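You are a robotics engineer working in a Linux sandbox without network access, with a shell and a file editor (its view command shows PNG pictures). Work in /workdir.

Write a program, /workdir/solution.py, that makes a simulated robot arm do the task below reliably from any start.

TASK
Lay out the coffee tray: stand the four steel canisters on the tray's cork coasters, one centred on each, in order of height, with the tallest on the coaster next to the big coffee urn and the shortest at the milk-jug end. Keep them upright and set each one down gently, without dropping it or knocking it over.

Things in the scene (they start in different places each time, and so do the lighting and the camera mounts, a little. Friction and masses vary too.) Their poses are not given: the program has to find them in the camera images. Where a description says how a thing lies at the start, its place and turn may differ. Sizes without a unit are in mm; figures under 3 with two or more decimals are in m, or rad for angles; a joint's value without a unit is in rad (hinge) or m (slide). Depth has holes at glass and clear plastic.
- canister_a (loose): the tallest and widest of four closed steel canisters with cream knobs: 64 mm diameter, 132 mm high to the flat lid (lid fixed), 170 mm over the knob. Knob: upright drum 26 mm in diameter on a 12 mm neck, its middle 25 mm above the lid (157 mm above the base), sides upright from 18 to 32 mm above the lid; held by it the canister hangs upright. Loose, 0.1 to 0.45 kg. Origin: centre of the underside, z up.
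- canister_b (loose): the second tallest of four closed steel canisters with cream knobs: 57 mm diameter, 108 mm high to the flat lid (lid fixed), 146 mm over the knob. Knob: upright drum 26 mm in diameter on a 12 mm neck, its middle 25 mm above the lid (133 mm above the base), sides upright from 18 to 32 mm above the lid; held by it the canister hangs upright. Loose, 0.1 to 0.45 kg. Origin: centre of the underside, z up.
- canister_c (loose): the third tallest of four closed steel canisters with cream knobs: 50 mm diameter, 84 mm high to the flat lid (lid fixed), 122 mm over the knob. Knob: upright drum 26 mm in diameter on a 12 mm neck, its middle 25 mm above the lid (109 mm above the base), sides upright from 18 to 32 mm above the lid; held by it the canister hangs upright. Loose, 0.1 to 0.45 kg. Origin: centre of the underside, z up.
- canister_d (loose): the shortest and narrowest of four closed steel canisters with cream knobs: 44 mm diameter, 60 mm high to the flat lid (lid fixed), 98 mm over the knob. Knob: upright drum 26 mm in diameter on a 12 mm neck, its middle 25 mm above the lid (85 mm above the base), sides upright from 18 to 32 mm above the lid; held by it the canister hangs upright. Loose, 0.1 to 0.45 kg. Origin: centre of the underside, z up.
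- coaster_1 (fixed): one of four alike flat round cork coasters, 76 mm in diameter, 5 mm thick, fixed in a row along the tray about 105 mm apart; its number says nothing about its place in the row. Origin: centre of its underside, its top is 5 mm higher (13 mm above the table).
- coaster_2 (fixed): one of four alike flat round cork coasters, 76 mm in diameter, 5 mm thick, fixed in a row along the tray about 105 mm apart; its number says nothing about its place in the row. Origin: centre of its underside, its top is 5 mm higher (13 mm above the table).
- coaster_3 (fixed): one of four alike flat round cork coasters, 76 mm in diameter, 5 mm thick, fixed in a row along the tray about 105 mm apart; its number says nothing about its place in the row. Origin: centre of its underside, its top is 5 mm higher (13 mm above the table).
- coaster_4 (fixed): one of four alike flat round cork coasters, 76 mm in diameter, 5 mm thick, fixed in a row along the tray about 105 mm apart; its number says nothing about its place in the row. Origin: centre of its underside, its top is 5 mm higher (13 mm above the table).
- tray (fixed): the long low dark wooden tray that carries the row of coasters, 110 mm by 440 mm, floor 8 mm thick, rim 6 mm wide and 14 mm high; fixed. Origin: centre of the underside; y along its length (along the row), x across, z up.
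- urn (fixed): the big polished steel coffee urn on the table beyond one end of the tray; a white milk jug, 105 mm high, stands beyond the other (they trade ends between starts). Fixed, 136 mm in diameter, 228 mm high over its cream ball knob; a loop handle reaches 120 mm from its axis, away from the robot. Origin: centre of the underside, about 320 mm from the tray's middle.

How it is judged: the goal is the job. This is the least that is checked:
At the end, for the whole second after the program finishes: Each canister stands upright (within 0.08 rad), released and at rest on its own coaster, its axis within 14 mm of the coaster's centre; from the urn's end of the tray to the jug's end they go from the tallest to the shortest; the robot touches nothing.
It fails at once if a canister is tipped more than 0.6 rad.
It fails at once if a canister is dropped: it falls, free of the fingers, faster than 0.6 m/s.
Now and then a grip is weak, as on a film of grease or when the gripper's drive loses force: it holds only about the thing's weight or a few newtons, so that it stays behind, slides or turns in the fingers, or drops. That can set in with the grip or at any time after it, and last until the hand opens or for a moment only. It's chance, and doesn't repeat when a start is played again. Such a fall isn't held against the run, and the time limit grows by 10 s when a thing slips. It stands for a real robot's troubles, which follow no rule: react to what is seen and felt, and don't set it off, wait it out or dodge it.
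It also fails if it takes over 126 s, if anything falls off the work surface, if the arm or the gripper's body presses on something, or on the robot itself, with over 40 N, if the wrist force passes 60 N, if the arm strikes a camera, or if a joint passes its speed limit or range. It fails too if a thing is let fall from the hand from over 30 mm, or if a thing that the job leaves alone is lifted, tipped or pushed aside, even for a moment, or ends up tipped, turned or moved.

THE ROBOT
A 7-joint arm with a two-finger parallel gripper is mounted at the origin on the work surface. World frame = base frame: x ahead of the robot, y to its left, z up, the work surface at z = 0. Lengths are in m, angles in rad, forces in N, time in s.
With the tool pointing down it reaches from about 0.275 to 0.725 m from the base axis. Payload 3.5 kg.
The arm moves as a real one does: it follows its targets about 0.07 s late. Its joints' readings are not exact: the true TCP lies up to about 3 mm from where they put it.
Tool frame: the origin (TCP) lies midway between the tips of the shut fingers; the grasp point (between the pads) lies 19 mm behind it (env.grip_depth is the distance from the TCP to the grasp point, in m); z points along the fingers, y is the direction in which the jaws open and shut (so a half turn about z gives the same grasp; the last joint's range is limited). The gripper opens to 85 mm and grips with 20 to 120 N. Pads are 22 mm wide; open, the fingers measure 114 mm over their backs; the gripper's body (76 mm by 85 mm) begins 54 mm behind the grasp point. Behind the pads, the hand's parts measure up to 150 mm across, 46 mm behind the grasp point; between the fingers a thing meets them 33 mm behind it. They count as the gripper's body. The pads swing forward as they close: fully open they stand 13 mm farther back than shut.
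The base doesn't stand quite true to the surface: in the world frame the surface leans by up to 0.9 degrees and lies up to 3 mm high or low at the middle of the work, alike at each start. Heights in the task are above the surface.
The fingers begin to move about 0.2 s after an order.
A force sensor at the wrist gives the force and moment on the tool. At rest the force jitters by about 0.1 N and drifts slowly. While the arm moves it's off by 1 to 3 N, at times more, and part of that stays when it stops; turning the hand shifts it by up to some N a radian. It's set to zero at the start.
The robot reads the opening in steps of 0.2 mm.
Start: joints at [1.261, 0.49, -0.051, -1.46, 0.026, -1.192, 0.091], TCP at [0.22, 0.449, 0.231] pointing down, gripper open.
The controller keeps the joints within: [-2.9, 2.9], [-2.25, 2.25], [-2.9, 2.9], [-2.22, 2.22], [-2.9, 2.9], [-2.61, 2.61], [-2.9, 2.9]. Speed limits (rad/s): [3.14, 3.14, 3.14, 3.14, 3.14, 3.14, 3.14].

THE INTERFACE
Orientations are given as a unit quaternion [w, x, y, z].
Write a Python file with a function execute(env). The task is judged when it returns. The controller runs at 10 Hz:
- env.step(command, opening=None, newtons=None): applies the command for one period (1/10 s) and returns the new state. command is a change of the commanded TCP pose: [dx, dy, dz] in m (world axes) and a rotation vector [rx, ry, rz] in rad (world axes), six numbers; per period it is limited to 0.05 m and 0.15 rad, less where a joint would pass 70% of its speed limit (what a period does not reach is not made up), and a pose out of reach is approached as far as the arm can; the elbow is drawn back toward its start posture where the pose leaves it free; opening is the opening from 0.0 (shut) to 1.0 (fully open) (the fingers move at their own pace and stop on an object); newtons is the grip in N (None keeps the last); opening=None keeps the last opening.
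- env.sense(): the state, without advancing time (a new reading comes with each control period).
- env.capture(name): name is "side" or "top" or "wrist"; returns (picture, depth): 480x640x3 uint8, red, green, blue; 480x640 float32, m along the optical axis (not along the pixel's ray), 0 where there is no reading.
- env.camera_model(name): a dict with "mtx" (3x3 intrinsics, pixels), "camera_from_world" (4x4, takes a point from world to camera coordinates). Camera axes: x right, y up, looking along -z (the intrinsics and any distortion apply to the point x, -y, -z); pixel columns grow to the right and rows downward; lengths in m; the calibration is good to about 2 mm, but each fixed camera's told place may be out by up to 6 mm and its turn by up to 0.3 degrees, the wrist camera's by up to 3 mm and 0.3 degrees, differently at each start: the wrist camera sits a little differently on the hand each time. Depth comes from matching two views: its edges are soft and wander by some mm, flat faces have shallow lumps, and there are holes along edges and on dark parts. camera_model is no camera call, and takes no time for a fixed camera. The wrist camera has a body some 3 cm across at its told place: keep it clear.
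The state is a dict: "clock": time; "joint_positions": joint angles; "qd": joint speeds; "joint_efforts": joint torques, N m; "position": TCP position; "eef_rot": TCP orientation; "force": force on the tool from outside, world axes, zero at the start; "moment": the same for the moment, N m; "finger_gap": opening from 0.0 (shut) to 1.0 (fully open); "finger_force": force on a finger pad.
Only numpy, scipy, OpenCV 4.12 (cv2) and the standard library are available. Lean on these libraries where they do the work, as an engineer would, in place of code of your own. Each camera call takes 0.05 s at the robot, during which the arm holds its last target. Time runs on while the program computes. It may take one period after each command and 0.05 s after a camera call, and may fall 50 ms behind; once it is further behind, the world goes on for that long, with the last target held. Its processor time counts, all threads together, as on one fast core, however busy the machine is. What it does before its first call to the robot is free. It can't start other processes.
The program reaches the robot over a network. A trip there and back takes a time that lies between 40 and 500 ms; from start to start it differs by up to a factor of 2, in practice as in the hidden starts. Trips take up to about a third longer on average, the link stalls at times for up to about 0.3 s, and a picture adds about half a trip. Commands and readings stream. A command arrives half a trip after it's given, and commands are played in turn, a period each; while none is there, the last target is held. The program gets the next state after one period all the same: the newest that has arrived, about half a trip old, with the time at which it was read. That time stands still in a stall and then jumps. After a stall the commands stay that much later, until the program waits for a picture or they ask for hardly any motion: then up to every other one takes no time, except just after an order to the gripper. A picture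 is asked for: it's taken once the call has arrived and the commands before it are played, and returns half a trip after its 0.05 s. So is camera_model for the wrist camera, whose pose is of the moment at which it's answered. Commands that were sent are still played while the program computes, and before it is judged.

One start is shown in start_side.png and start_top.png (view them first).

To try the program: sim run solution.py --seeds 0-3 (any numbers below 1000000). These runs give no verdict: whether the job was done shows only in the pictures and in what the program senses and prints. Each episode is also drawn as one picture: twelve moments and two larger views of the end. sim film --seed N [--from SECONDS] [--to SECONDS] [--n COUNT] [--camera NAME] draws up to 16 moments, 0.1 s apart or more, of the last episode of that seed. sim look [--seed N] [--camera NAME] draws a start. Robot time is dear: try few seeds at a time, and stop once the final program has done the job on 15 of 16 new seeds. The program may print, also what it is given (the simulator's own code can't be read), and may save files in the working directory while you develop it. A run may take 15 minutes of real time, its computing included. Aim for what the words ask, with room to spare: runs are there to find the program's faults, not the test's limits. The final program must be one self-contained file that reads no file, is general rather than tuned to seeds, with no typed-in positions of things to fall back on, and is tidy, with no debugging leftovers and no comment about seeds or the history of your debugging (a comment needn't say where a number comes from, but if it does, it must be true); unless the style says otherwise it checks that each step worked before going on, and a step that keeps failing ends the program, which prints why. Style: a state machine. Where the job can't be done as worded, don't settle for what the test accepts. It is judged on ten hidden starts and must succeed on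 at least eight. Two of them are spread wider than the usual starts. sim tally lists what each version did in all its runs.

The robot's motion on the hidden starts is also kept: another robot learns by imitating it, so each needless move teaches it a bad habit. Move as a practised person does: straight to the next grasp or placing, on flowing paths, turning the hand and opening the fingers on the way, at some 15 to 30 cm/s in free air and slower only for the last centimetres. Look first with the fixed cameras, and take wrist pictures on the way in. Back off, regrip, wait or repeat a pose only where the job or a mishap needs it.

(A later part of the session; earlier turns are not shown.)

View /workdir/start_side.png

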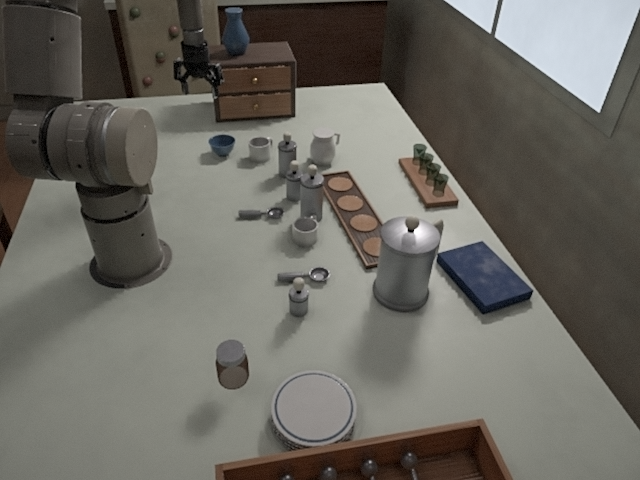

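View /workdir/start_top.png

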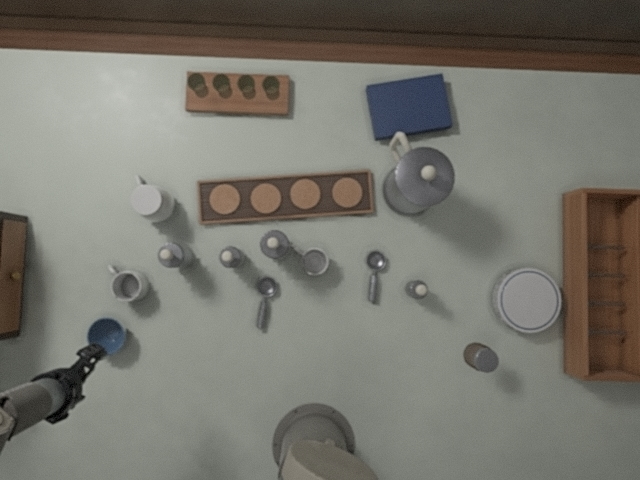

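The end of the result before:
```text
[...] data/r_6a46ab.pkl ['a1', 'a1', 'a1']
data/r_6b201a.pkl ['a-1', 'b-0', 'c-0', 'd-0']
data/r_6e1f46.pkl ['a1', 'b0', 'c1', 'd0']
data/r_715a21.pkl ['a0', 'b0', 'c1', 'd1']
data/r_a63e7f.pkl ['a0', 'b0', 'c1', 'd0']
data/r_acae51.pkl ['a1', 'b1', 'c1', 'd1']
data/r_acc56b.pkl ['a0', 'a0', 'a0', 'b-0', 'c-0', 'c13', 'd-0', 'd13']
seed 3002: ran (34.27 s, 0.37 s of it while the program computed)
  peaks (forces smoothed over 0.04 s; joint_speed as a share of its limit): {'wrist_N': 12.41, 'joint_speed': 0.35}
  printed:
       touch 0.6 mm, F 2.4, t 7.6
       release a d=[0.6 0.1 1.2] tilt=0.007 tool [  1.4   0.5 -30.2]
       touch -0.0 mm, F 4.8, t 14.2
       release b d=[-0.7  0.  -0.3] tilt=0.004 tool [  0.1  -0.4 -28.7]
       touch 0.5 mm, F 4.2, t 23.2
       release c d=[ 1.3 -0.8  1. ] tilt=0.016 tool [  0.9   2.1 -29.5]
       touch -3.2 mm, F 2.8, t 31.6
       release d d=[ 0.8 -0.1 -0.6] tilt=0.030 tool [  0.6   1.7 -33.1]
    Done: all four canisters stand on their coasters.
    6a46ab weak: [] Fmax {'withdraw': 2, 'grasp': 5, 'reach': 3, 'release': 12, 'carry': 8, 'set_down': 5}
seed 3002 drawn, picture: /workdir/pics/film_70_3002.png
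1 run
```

```bash
cd /workdir; sim run solution.py --seeds 4000-4005 | grep -v -E "printed|drawn"; sim tally | tail -1
```

```text
seed 4000: ran (31.24 s, 0.33 s of it while the program computed)
  peaks (forces smoothed over 0.04 s; joint_speed as a share of its limit): {'wrist_N': 15.06, 'joint_speed': 0.35}
    Done: all four canisters stand on their coasters.
seed 4001: ran (33.27 s, 0.37 s of it while the program computed)
  peaks (forces smoothed over 0.04 s; joint_speed as a share of its limit): {'wrist_N': 10.11, 'joint_speed': 0.35}
    4.0 s, canister_a: it slipped out of the fingers; trying again.
    Done: all four canisters stand on their coasters.
seed 4002: ran (31.86 s, 0.31 s of it while the program computed)
  peaks (forces smoothed over 0.04 s; joint_speed as a share of its limit): {'wrist_N': 12.79, 'joint_speed': 0.3}
    Done: all four canisters stand on their coasters.
seed 4003: ran (28.15 s, 0.27 s of it while the program computed)
  peaks (forces smoothed over 0.04 s; joint_speed as a share of its limit): {'wrist_N': 16.1, 'joint_speed': 0.36}
    Done: all four canisters stand on their coasters.
seed 4004: ran (31.18 s, 0.28 s of it while the program computed)
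  peaks (forces smoothed over 0.04 s; joint_speed as a share of its limit): {'wrist_N': 13.92, 'joint_speed': 0.34}
    Done: all four canisters stand on their coasters.
seed 4005: ran (35.17 s, 0.31 s of it while the program computed)
  peaks (forces smoothed over 0.04 s; joint_speed as a share of its limit): {'wrist_N': 13.76, 'joint_speed': 0.29}
    27.9 s, canister_d: it slipped out of the fingers; trying again.
    Done: all four canisters stand on their coasters.
6 run
version 13, solution.py as it stands: 6 runs, on seeds 4000-4005; peak wrist force 16 N, highest fall 0 mm, largest shift of a thing to be left alone 0 mm
```

```bash
cd /workdir; sim run solution.py --seeds 4006-4010 | grep -v -E "printed|drawn"; sim tally | tail -1
```

```text
seed 4006: ran (33.23 s, 0.34 s of it while the program computed)
  peaks (forces smoothed over 0.04 s; joint_speed as a share of its limit): {'wrist_N': 14.37, 'joint_speed': 0.38}
    Done: all four canisters stand on their coasters.
seed 4007: ran (37.12 s, 0.31 s of it while the program computed)
  peaks (forces smoothed over 0.04 s; joint_speed as a share of its limit): {'wrist_N': 16.41, 'joint_speed': 0.32}
    4.9 s, canister_a: it slipped out of the fingers; trying again.
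    Done: all four canisters stand on their coasters.
seed 4008: ran (32.98 s, 0.3 s of it while the program computed)
  peaks (forces smoothed over 0.04 s; joint_speed as a share of its limit): {'wrist_N': 14.72, 'joint_speed': 0.3}
    Done: all four canisters stand on their coasters.
seed 4009: ran (32.72 s, 0.3 s of it while the program computed)
  peaks (forces smoothed over 0.04 s; joint_speed as a share of its limit): {'wrist_N': 12.1, 'joint_speed': 0.38}
    Done: all four canisters stand on their coasters.
seed 4010: ran (31.72 s, 0.33 s of it while the program computed)
  peaks (forces smoothed over 0.04 s; joint_speed as a share of its limit): {'wrist_N': 13.2, 'joint_speed': 0.34}
    Done: all four canisters stand on their coasters.
5 run
version 13, solution.py as it stands: 11 runs, on seeds 4000-4010; peak wrist force 16 N, highest fall 0 mm, largest shift of a thing to be left alone 3 mm
```

```bash
cd /workdir; for s in 4006 4007 4008 4009 4010; do sim film --seed $s --n 4 --camera top; done > f.txt; python3 - <<'E'
import cv2,numpy as np
out=[]
for l in open('/workdir/f.txt'):
    f=l.split()[-1];I=cv2.imread(f);im=cv2.resize(I[:450,:600][120:340,90:490],None,fx=2.3,fy=2.3,interpolation=cv2.INTER_CUBIC);cv2.putText(im,f[-8:-4],(5,25),0,1,(0,0,255),2);out.append(im)
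out.append(out[0]*0)
cv2.imwrite('m1.png',np.vstack([np.hstack(out[i:i+2]) for i in(0,2,4)]))
E
```

View /workdir/m1.png

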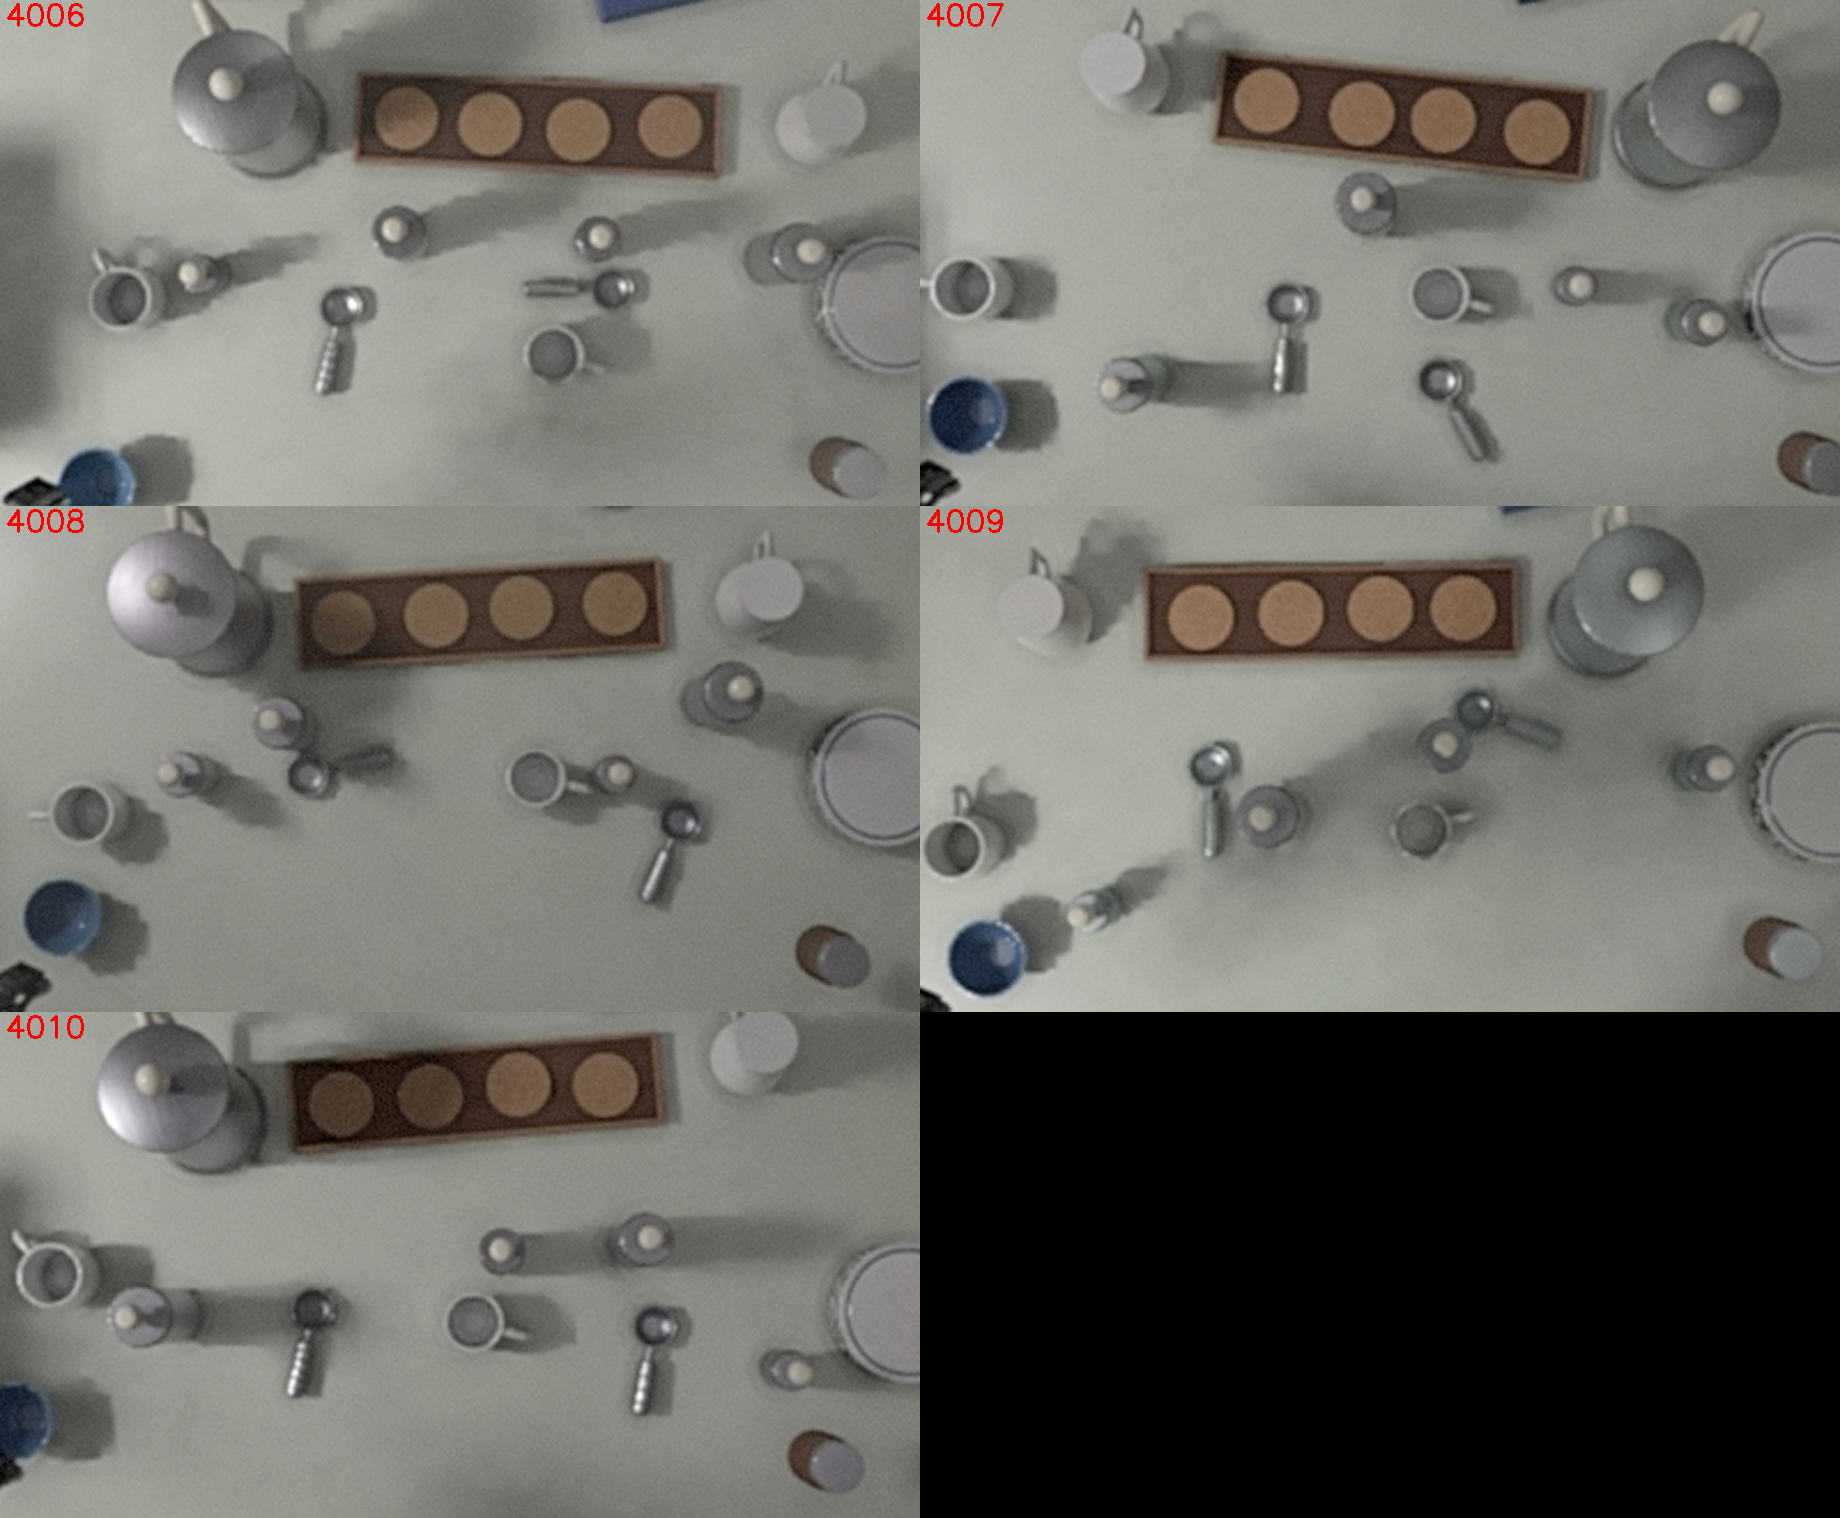

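```bash
cd /workdir; sim run dbg.py --seeds 4008 | grep -v -E "touch|drawn|printed"; sim tally | tail -3|head -2
```

```text
seed 4008: ran (33.35 s, 0.46 s of it while the program computed)
  peaks (forces smoothed over 0.04 s; joint_speed as a share of its limit): {'wrist_N': 16.13, 'joint_speed': 0.3}
       release a d=[ 0.3  0.  -0.6] tilt=0.006 tool [  1.5  -0.5 -29.5]
       release b d=[-0.1 -0.2 -0.5] tilt=0.004 tool [  0.6  -0.2 -28.2]
       release c d=[ 0.  -0.1 -0.3] tilt=0.002 tool [  0.7  -0.5 -28.1]
       release d d=[ 0.5  0.2 -0.3] tilt=0.009 tool [  1.    0.1 -29.2]
    Done: all four canisters stand on their coasters.
    9009a0 weak: [] Fmax {'grasp': 5, 'sight_knob': 1, 'set_down': 9, 'release': 16, 'withdraw': 2, 'reach': 2, 'carry': 7}
1 run
version 11, inj.py: 1 runs, on seeds 3002; peak wrist force 1 N, highest fall 0 mm, largest shift of a thing to be left alone 0 mm
version 12, dbg.py: 2 runs, on seeds 3002,4008; peak wrist force 16 N, highest fall 0 mm, largest shift of a thing to be left alone 3 mm
```

```bash
cd /workdir; cat > t17.py <<'E'
exec(open('t10.py').read().split('bad=0')[0])
np.set_printoptions(precision=1,suppress=True,linewidth=200)
log,pics,fits,mount,K,mt,ms=pickle.load(open('data/r_9009a0.pkl','rb'))
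class Env:
    def sense(s): return pics[0][3]
    def camera_model(s,n): return {'top':mt,'side':ms,'wrist':{'mtx':K,'camera_from_world':np.linalg.inv(TT(pics[0][3])@mount)}}[n]
    def capture(s,n): return [p[2] for p in pics if p[1]==n][0]
j=Job(Env());j.survey()
for c in j.canisters: print(c.name,c.lid*1e3,j.planner(carried=c).free_side())
i,k=cell_of(j.canisters[3].lid[:2]);print((j.clutter[i-12:i+12,k-8:k+28]*1e3).astype(int))
ims=[]
for i,name,R,H,r in fits:
    st,_,im,s=pics[i]
    if st!='sight_knob': continue
    L=[l for l in log if l[3]['clock']>s['clock']];k=[l[0] for l in L].index('carry');P=np.array([l[3]['position'] for l in L[k:k+9]]);d=(P-P[0])*1e3
    print(name[-1],'t %.1f'%L[k][3]['clock'],'grasp off',(P[0]-r[0])[:2]*1e3,[tuple(map(round,x)) for x in d]);ims.append(im[0][...,::-1])
cv2.imwrite('m1.png',np.vstack([np.hstack(ims[:2]),np.hstack(ims[2:4])]))
E
python3 t17.py
```

View /workdir/m1.png

```text
canister_a [ 527.4 -273.3  131. ] None
canister_b [503.7 220.8 106. ] None
canister_c [454.6 335.1  82.7] None
canister_d [ 442.9 -153.    63.6] [ 0.4 -0.9  0. ]
[[ 0  0  0  0  0  0  0  0  0  0  0  0  0  0  0  0  0  0  0  0  0  0  0  0  0  0  0  0  0  0  0  0  0  0  0  0]
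 [ 0  0  0  0  0  0  0  0  0  0  0  0  0  0  0  0  0  0  0  0  0  0  0  0  0  0  0  0  0  0  0  0  0  0  0  0]
 [ 0  0  0  0  0  0  0  0  0  0  0  0  0  0  0  0  0  0  0  0  0  0  0  0  0  0  0  0  0  0  0  0  0  0 62  0]
 [ 0  0  0  0  0  0  0  0  0  0  0  0  0  0  0  0  0  0  0  0  0  0  0  0  0  0  0 62 62  0 62  0 62 62 62 62]
 [ 0  0  0  0  0  0  0  0  0  0  0  0  0  0  0  0  0  0  0  0  0  0  0  0  0 62 62 62 62 62 62 62 62 62 62 62]
 [ 0  0  0  0  0  0  0  0  0  0  0  0  0  0  0  0  0  0  0  0  0  0  0  0 62 62 62 62 62 62 62  0 62  0 62  0]
 [ 0  0  0  0  0  0  0  0  0  0  0  0  0  0  0 62 62 62 62  0  0  0 62 62 62 62 62 62  0  0  0  0  0  0 62 62]
 [ 0  0  0  0  0  0  0  0  0  0  0  0  0  0  0 62 62 62 62 62 62 62 62 62 62 62 62  0  0  0  0  0  0  0  0  0]
 [ 0  0  0  0  0  0  0  0  0  0  0  0  0  0  0  0 62 62 62 62 62 62 62 62 62 62  0  0  0  0  0  0  0  0  0  0]
 [ 0  0  0  0  0  0  0  0  0  0  0  0  0  0  0  0  0 62 62 62 62 62 62 62 62 62  0  0  0  0  0  0  0  0  0  0]
 [ 0  0  0  0  0  0  0  0  0  0  0  0  0  0  0  0  0 62 62 62 62 62 62 62 62  0  0  0  0  0  0  0  0  0  0  0]
 [ 0  0  0  0  0  0  0  0  0  0  0  0  0  0  0  0  0  0  0  0  0 62 62 62 62  0  0  0  0  0  0  0  0  0  0  0]
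 [ 0  0  0  0  0  0  0  0  0  0  0  0  0  0  0  0  0  0  0  0  0 62 62 62 62  0  0  0  0  0  0  0  0  0  0  0]
 [ 0  0  0  0  0  0  0  0  0  0  0  0  0  0  0  0  0  0  0  0  0  0 62 62 62  0  0  0  0  0  0  0  0  0  0  0]
 [ 0  0  0  0  0  0  0  0  0  0  0  0  0  0  0  0  0  0  0  0  0 62 62 62 62  0  0  0  0  0  0  0  0  0  0  0]
 [ 0  0  0  0  0  0  0  0  0  0  0  0  0  0  0  0  0  0  0  0  0 62 62 62 62 62  0  0  0  0  0  0  0  0  0  0]
 [ 0  0  0  0  0  0  0  0  0  0  0  0  0  0  0  0  0  0  0  0  0  0 62 62 62 62  0 62 62 62 62 62 62 62  0  0]
 [ 0  0  0  0  0  0  0  0  0  0  0  0  0  0  0  0  0  0  0  0  0  0 62 62 62 62 62 62 62 62 62 62 62 62 62 62]
 [ 0  0  0  0  0  0  0  0  0  0  0  0  0  0  0  0  0  0  0  0  0  0  0 62 62 62  0 62 62 62 62 62 62 62 62 62]
 [ 0  0  0  0  0  0  0  0  0  0  0  0  0  0  0  0  0  0  0  0  0  0  0 62 62 62 62 62  0 62 62 62 62 62 62 62]
 [ 0  0  0  0  0  0  0  0  0  0  0  0  0  0  0  0  0  0  0  0  0  0  0  0  0  0 62  0 62 62  0 62  0 62  0  0]
 [ 0  0  0  0  0  0  0  0  0  0  0  0  0  0  0  0  0  0  0  0  0  0  0  0  0  0  0  0  0  0  0  0  0  0  0  0]
 [ 0  0  0  0  0  0  0  0  0  0  0  0  0  0  0  0  0  0  0  0  0  0  0  0  0  0  0  0  0  0  0  0  0  0  0  0]
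 [ 0  0  0  0  0  0  0  0  0  0  0  0  0  0  0  0  0  0  0  0  0  0  0  0  0  0  0  0  0  0  0  0  0  0  0  0]]
a t 5.5 grasp off [-0.2 -0.1] [(0, 0, 0), (0, 0, 3), (-2, 1, 11), (0, 0, 27), (1, 2, 43), (3, 10, 56), (9, 29, 61), (13, 51, 62), (20, 79, 62)]
b t 12.9 grasp off [ 0.3 -0.2] [(0, 0, 0), (-1, -1, 0), (-3, -2, 8), (-1, -1, 24), (0, -2, 42), (2, -7, 55), (5, -19, 59), (8, -39, 60), (15, -63, 58)]
c t 19.9 grasp off [ 0.3 -0.5] [(0, 0, 0), (-1, -1, 0), (-2, -2, 8), (-1, -1, 24), (1, -3, 42), (6, -9, 54), (7, -12, 54), (13, -27, 57), (23, -47, 59)]
d t 27.5 grasp off [ 0.4 -0.2] [(0, 0, 0), (-1, -2, 0), (-1, -5, 2), (1, -6, 5), (0, -6, 9), (0, -5, 20), (3, -5, 36), (9, -7, 48), (21, -7, 53)]
```

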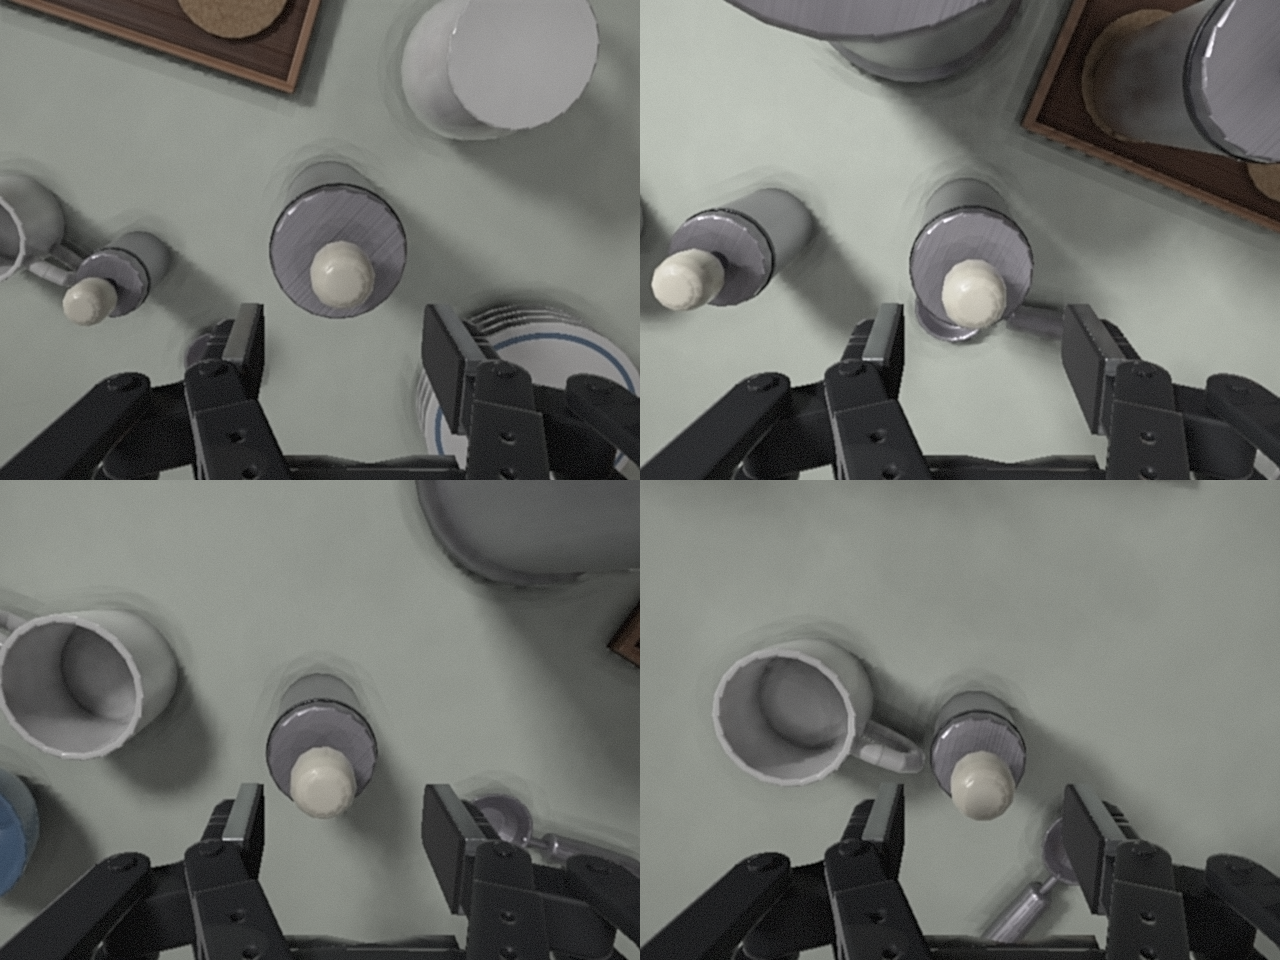

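```bash
cd /workdir; for r in "0 9" "11 21" "23 33.3"; do set -- $r; sim film --seed 4008 --from $1 --to $2 --n 4 --camera top; done > f.txt; for r in "0 9" "11 21" "23 33.3"; do set -- $r; sim film --seed 4008 --from $1 --to $2 --n 4 --camera side; done >> f.txt; python3 - <<'E'
import cv2,numpy as np
F=[]
for l in open('/workdir/f.txt'):
    I=cv2.imread(l.split()[-1]);F+=[I[y:y+450,x:x+600] for y in(0,450) for x in(0,600)]
T=F[:12]
obj={'cupL':(125,253),'scoopB':(236,234),'cupM':(326,238),'scoopR':(381,271),'bowl':(117,298),'jar':(455,315),'plates':(474,238)}
for n,(x,y) in obj.items():
    a=cv2.cvtColor(T[0],6).astype('f4');o=[]
    for f in T[1:]:
        b=cv2.cvtColor(f,6).astype('f4');w=np.s_[y-24:y+24,x-28:x+28]
        try:
            c,M=cv2.findTransformECC(a[w],b[w],np.eye(2,3,dtype='f4'),cv2.MOTION_EUCLIDEAN,(3,50,1e-5),None,3);d=(M@[28,24,1]-[28,24])*2.6
            o.append('%.1f,%.1f/%.0f'%(*d,np.degrees(M[1,0])) if c>.9 else '-')
        except: o.append('-')
    print(n,o)
cv2.imwrite('m1.png',np.vstack([np.hstack([cv2.resize(f[150:330,90:490],None,fx=1.6,fy=1.6) for f in T[i:i+3]]) for i in(0,3,6,9)]))
E
```

View /workdir/m1.png

```text
cupL ['-0.0,-0.0/0', '-0.0,-0.0/-0', '-0.5,0.3/-1', '-', '-0.0,-0.0/0', '-', '-', '0.1,-0.0/-0', '0.0,-0.0/0', '-0.1,0.0/-0', '-0.0,-0.0/-0']
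scoopB ['-', '0.4,0.0/1', '-', '0.0,-0.4/-0', '-', '-', '-', '-', '-', '-', '-']
cupM ['-', '-0.1,-0.1/0', '-', '-', '-0.0,0.1/-0', '-', '-', '-', '-', '-', '-']
scoopR ['-', '-', '0.3,-0.1/0', '-0.2,0.2/-0', '0.1,-0.0/0', '-', '-0.4,-0.2/-0', '-0.0,0.0/-0', '-', '-', '-']
bowl ['0.1,-0.1/-0', '-0.0,-0.2/-0', '-0.1,-0.2/-1', '-', '0.1,-0.1/-1', '-', '-', '0.1,-0.2/-0', '0.1,-0.2/-1', '0.0,-0.1/-0', '0.0,-0.1/-0']
jar ['-', '-', '0.6,-1.4/-4', '0.3,-0.7/-1', '0.2,-0.6/-2', '-0.2,0.5/2', '-0.4,1.4/4', '-0.0,-0.1/-0', '0.0,-0.1/-0', '-0.0,-0.1/-0', '0.0,-0.1/-0']
plates ['0.1,-0.1/0', '-', '-', '-', '-', '-', '-', '-', '-', '-', '-']
```

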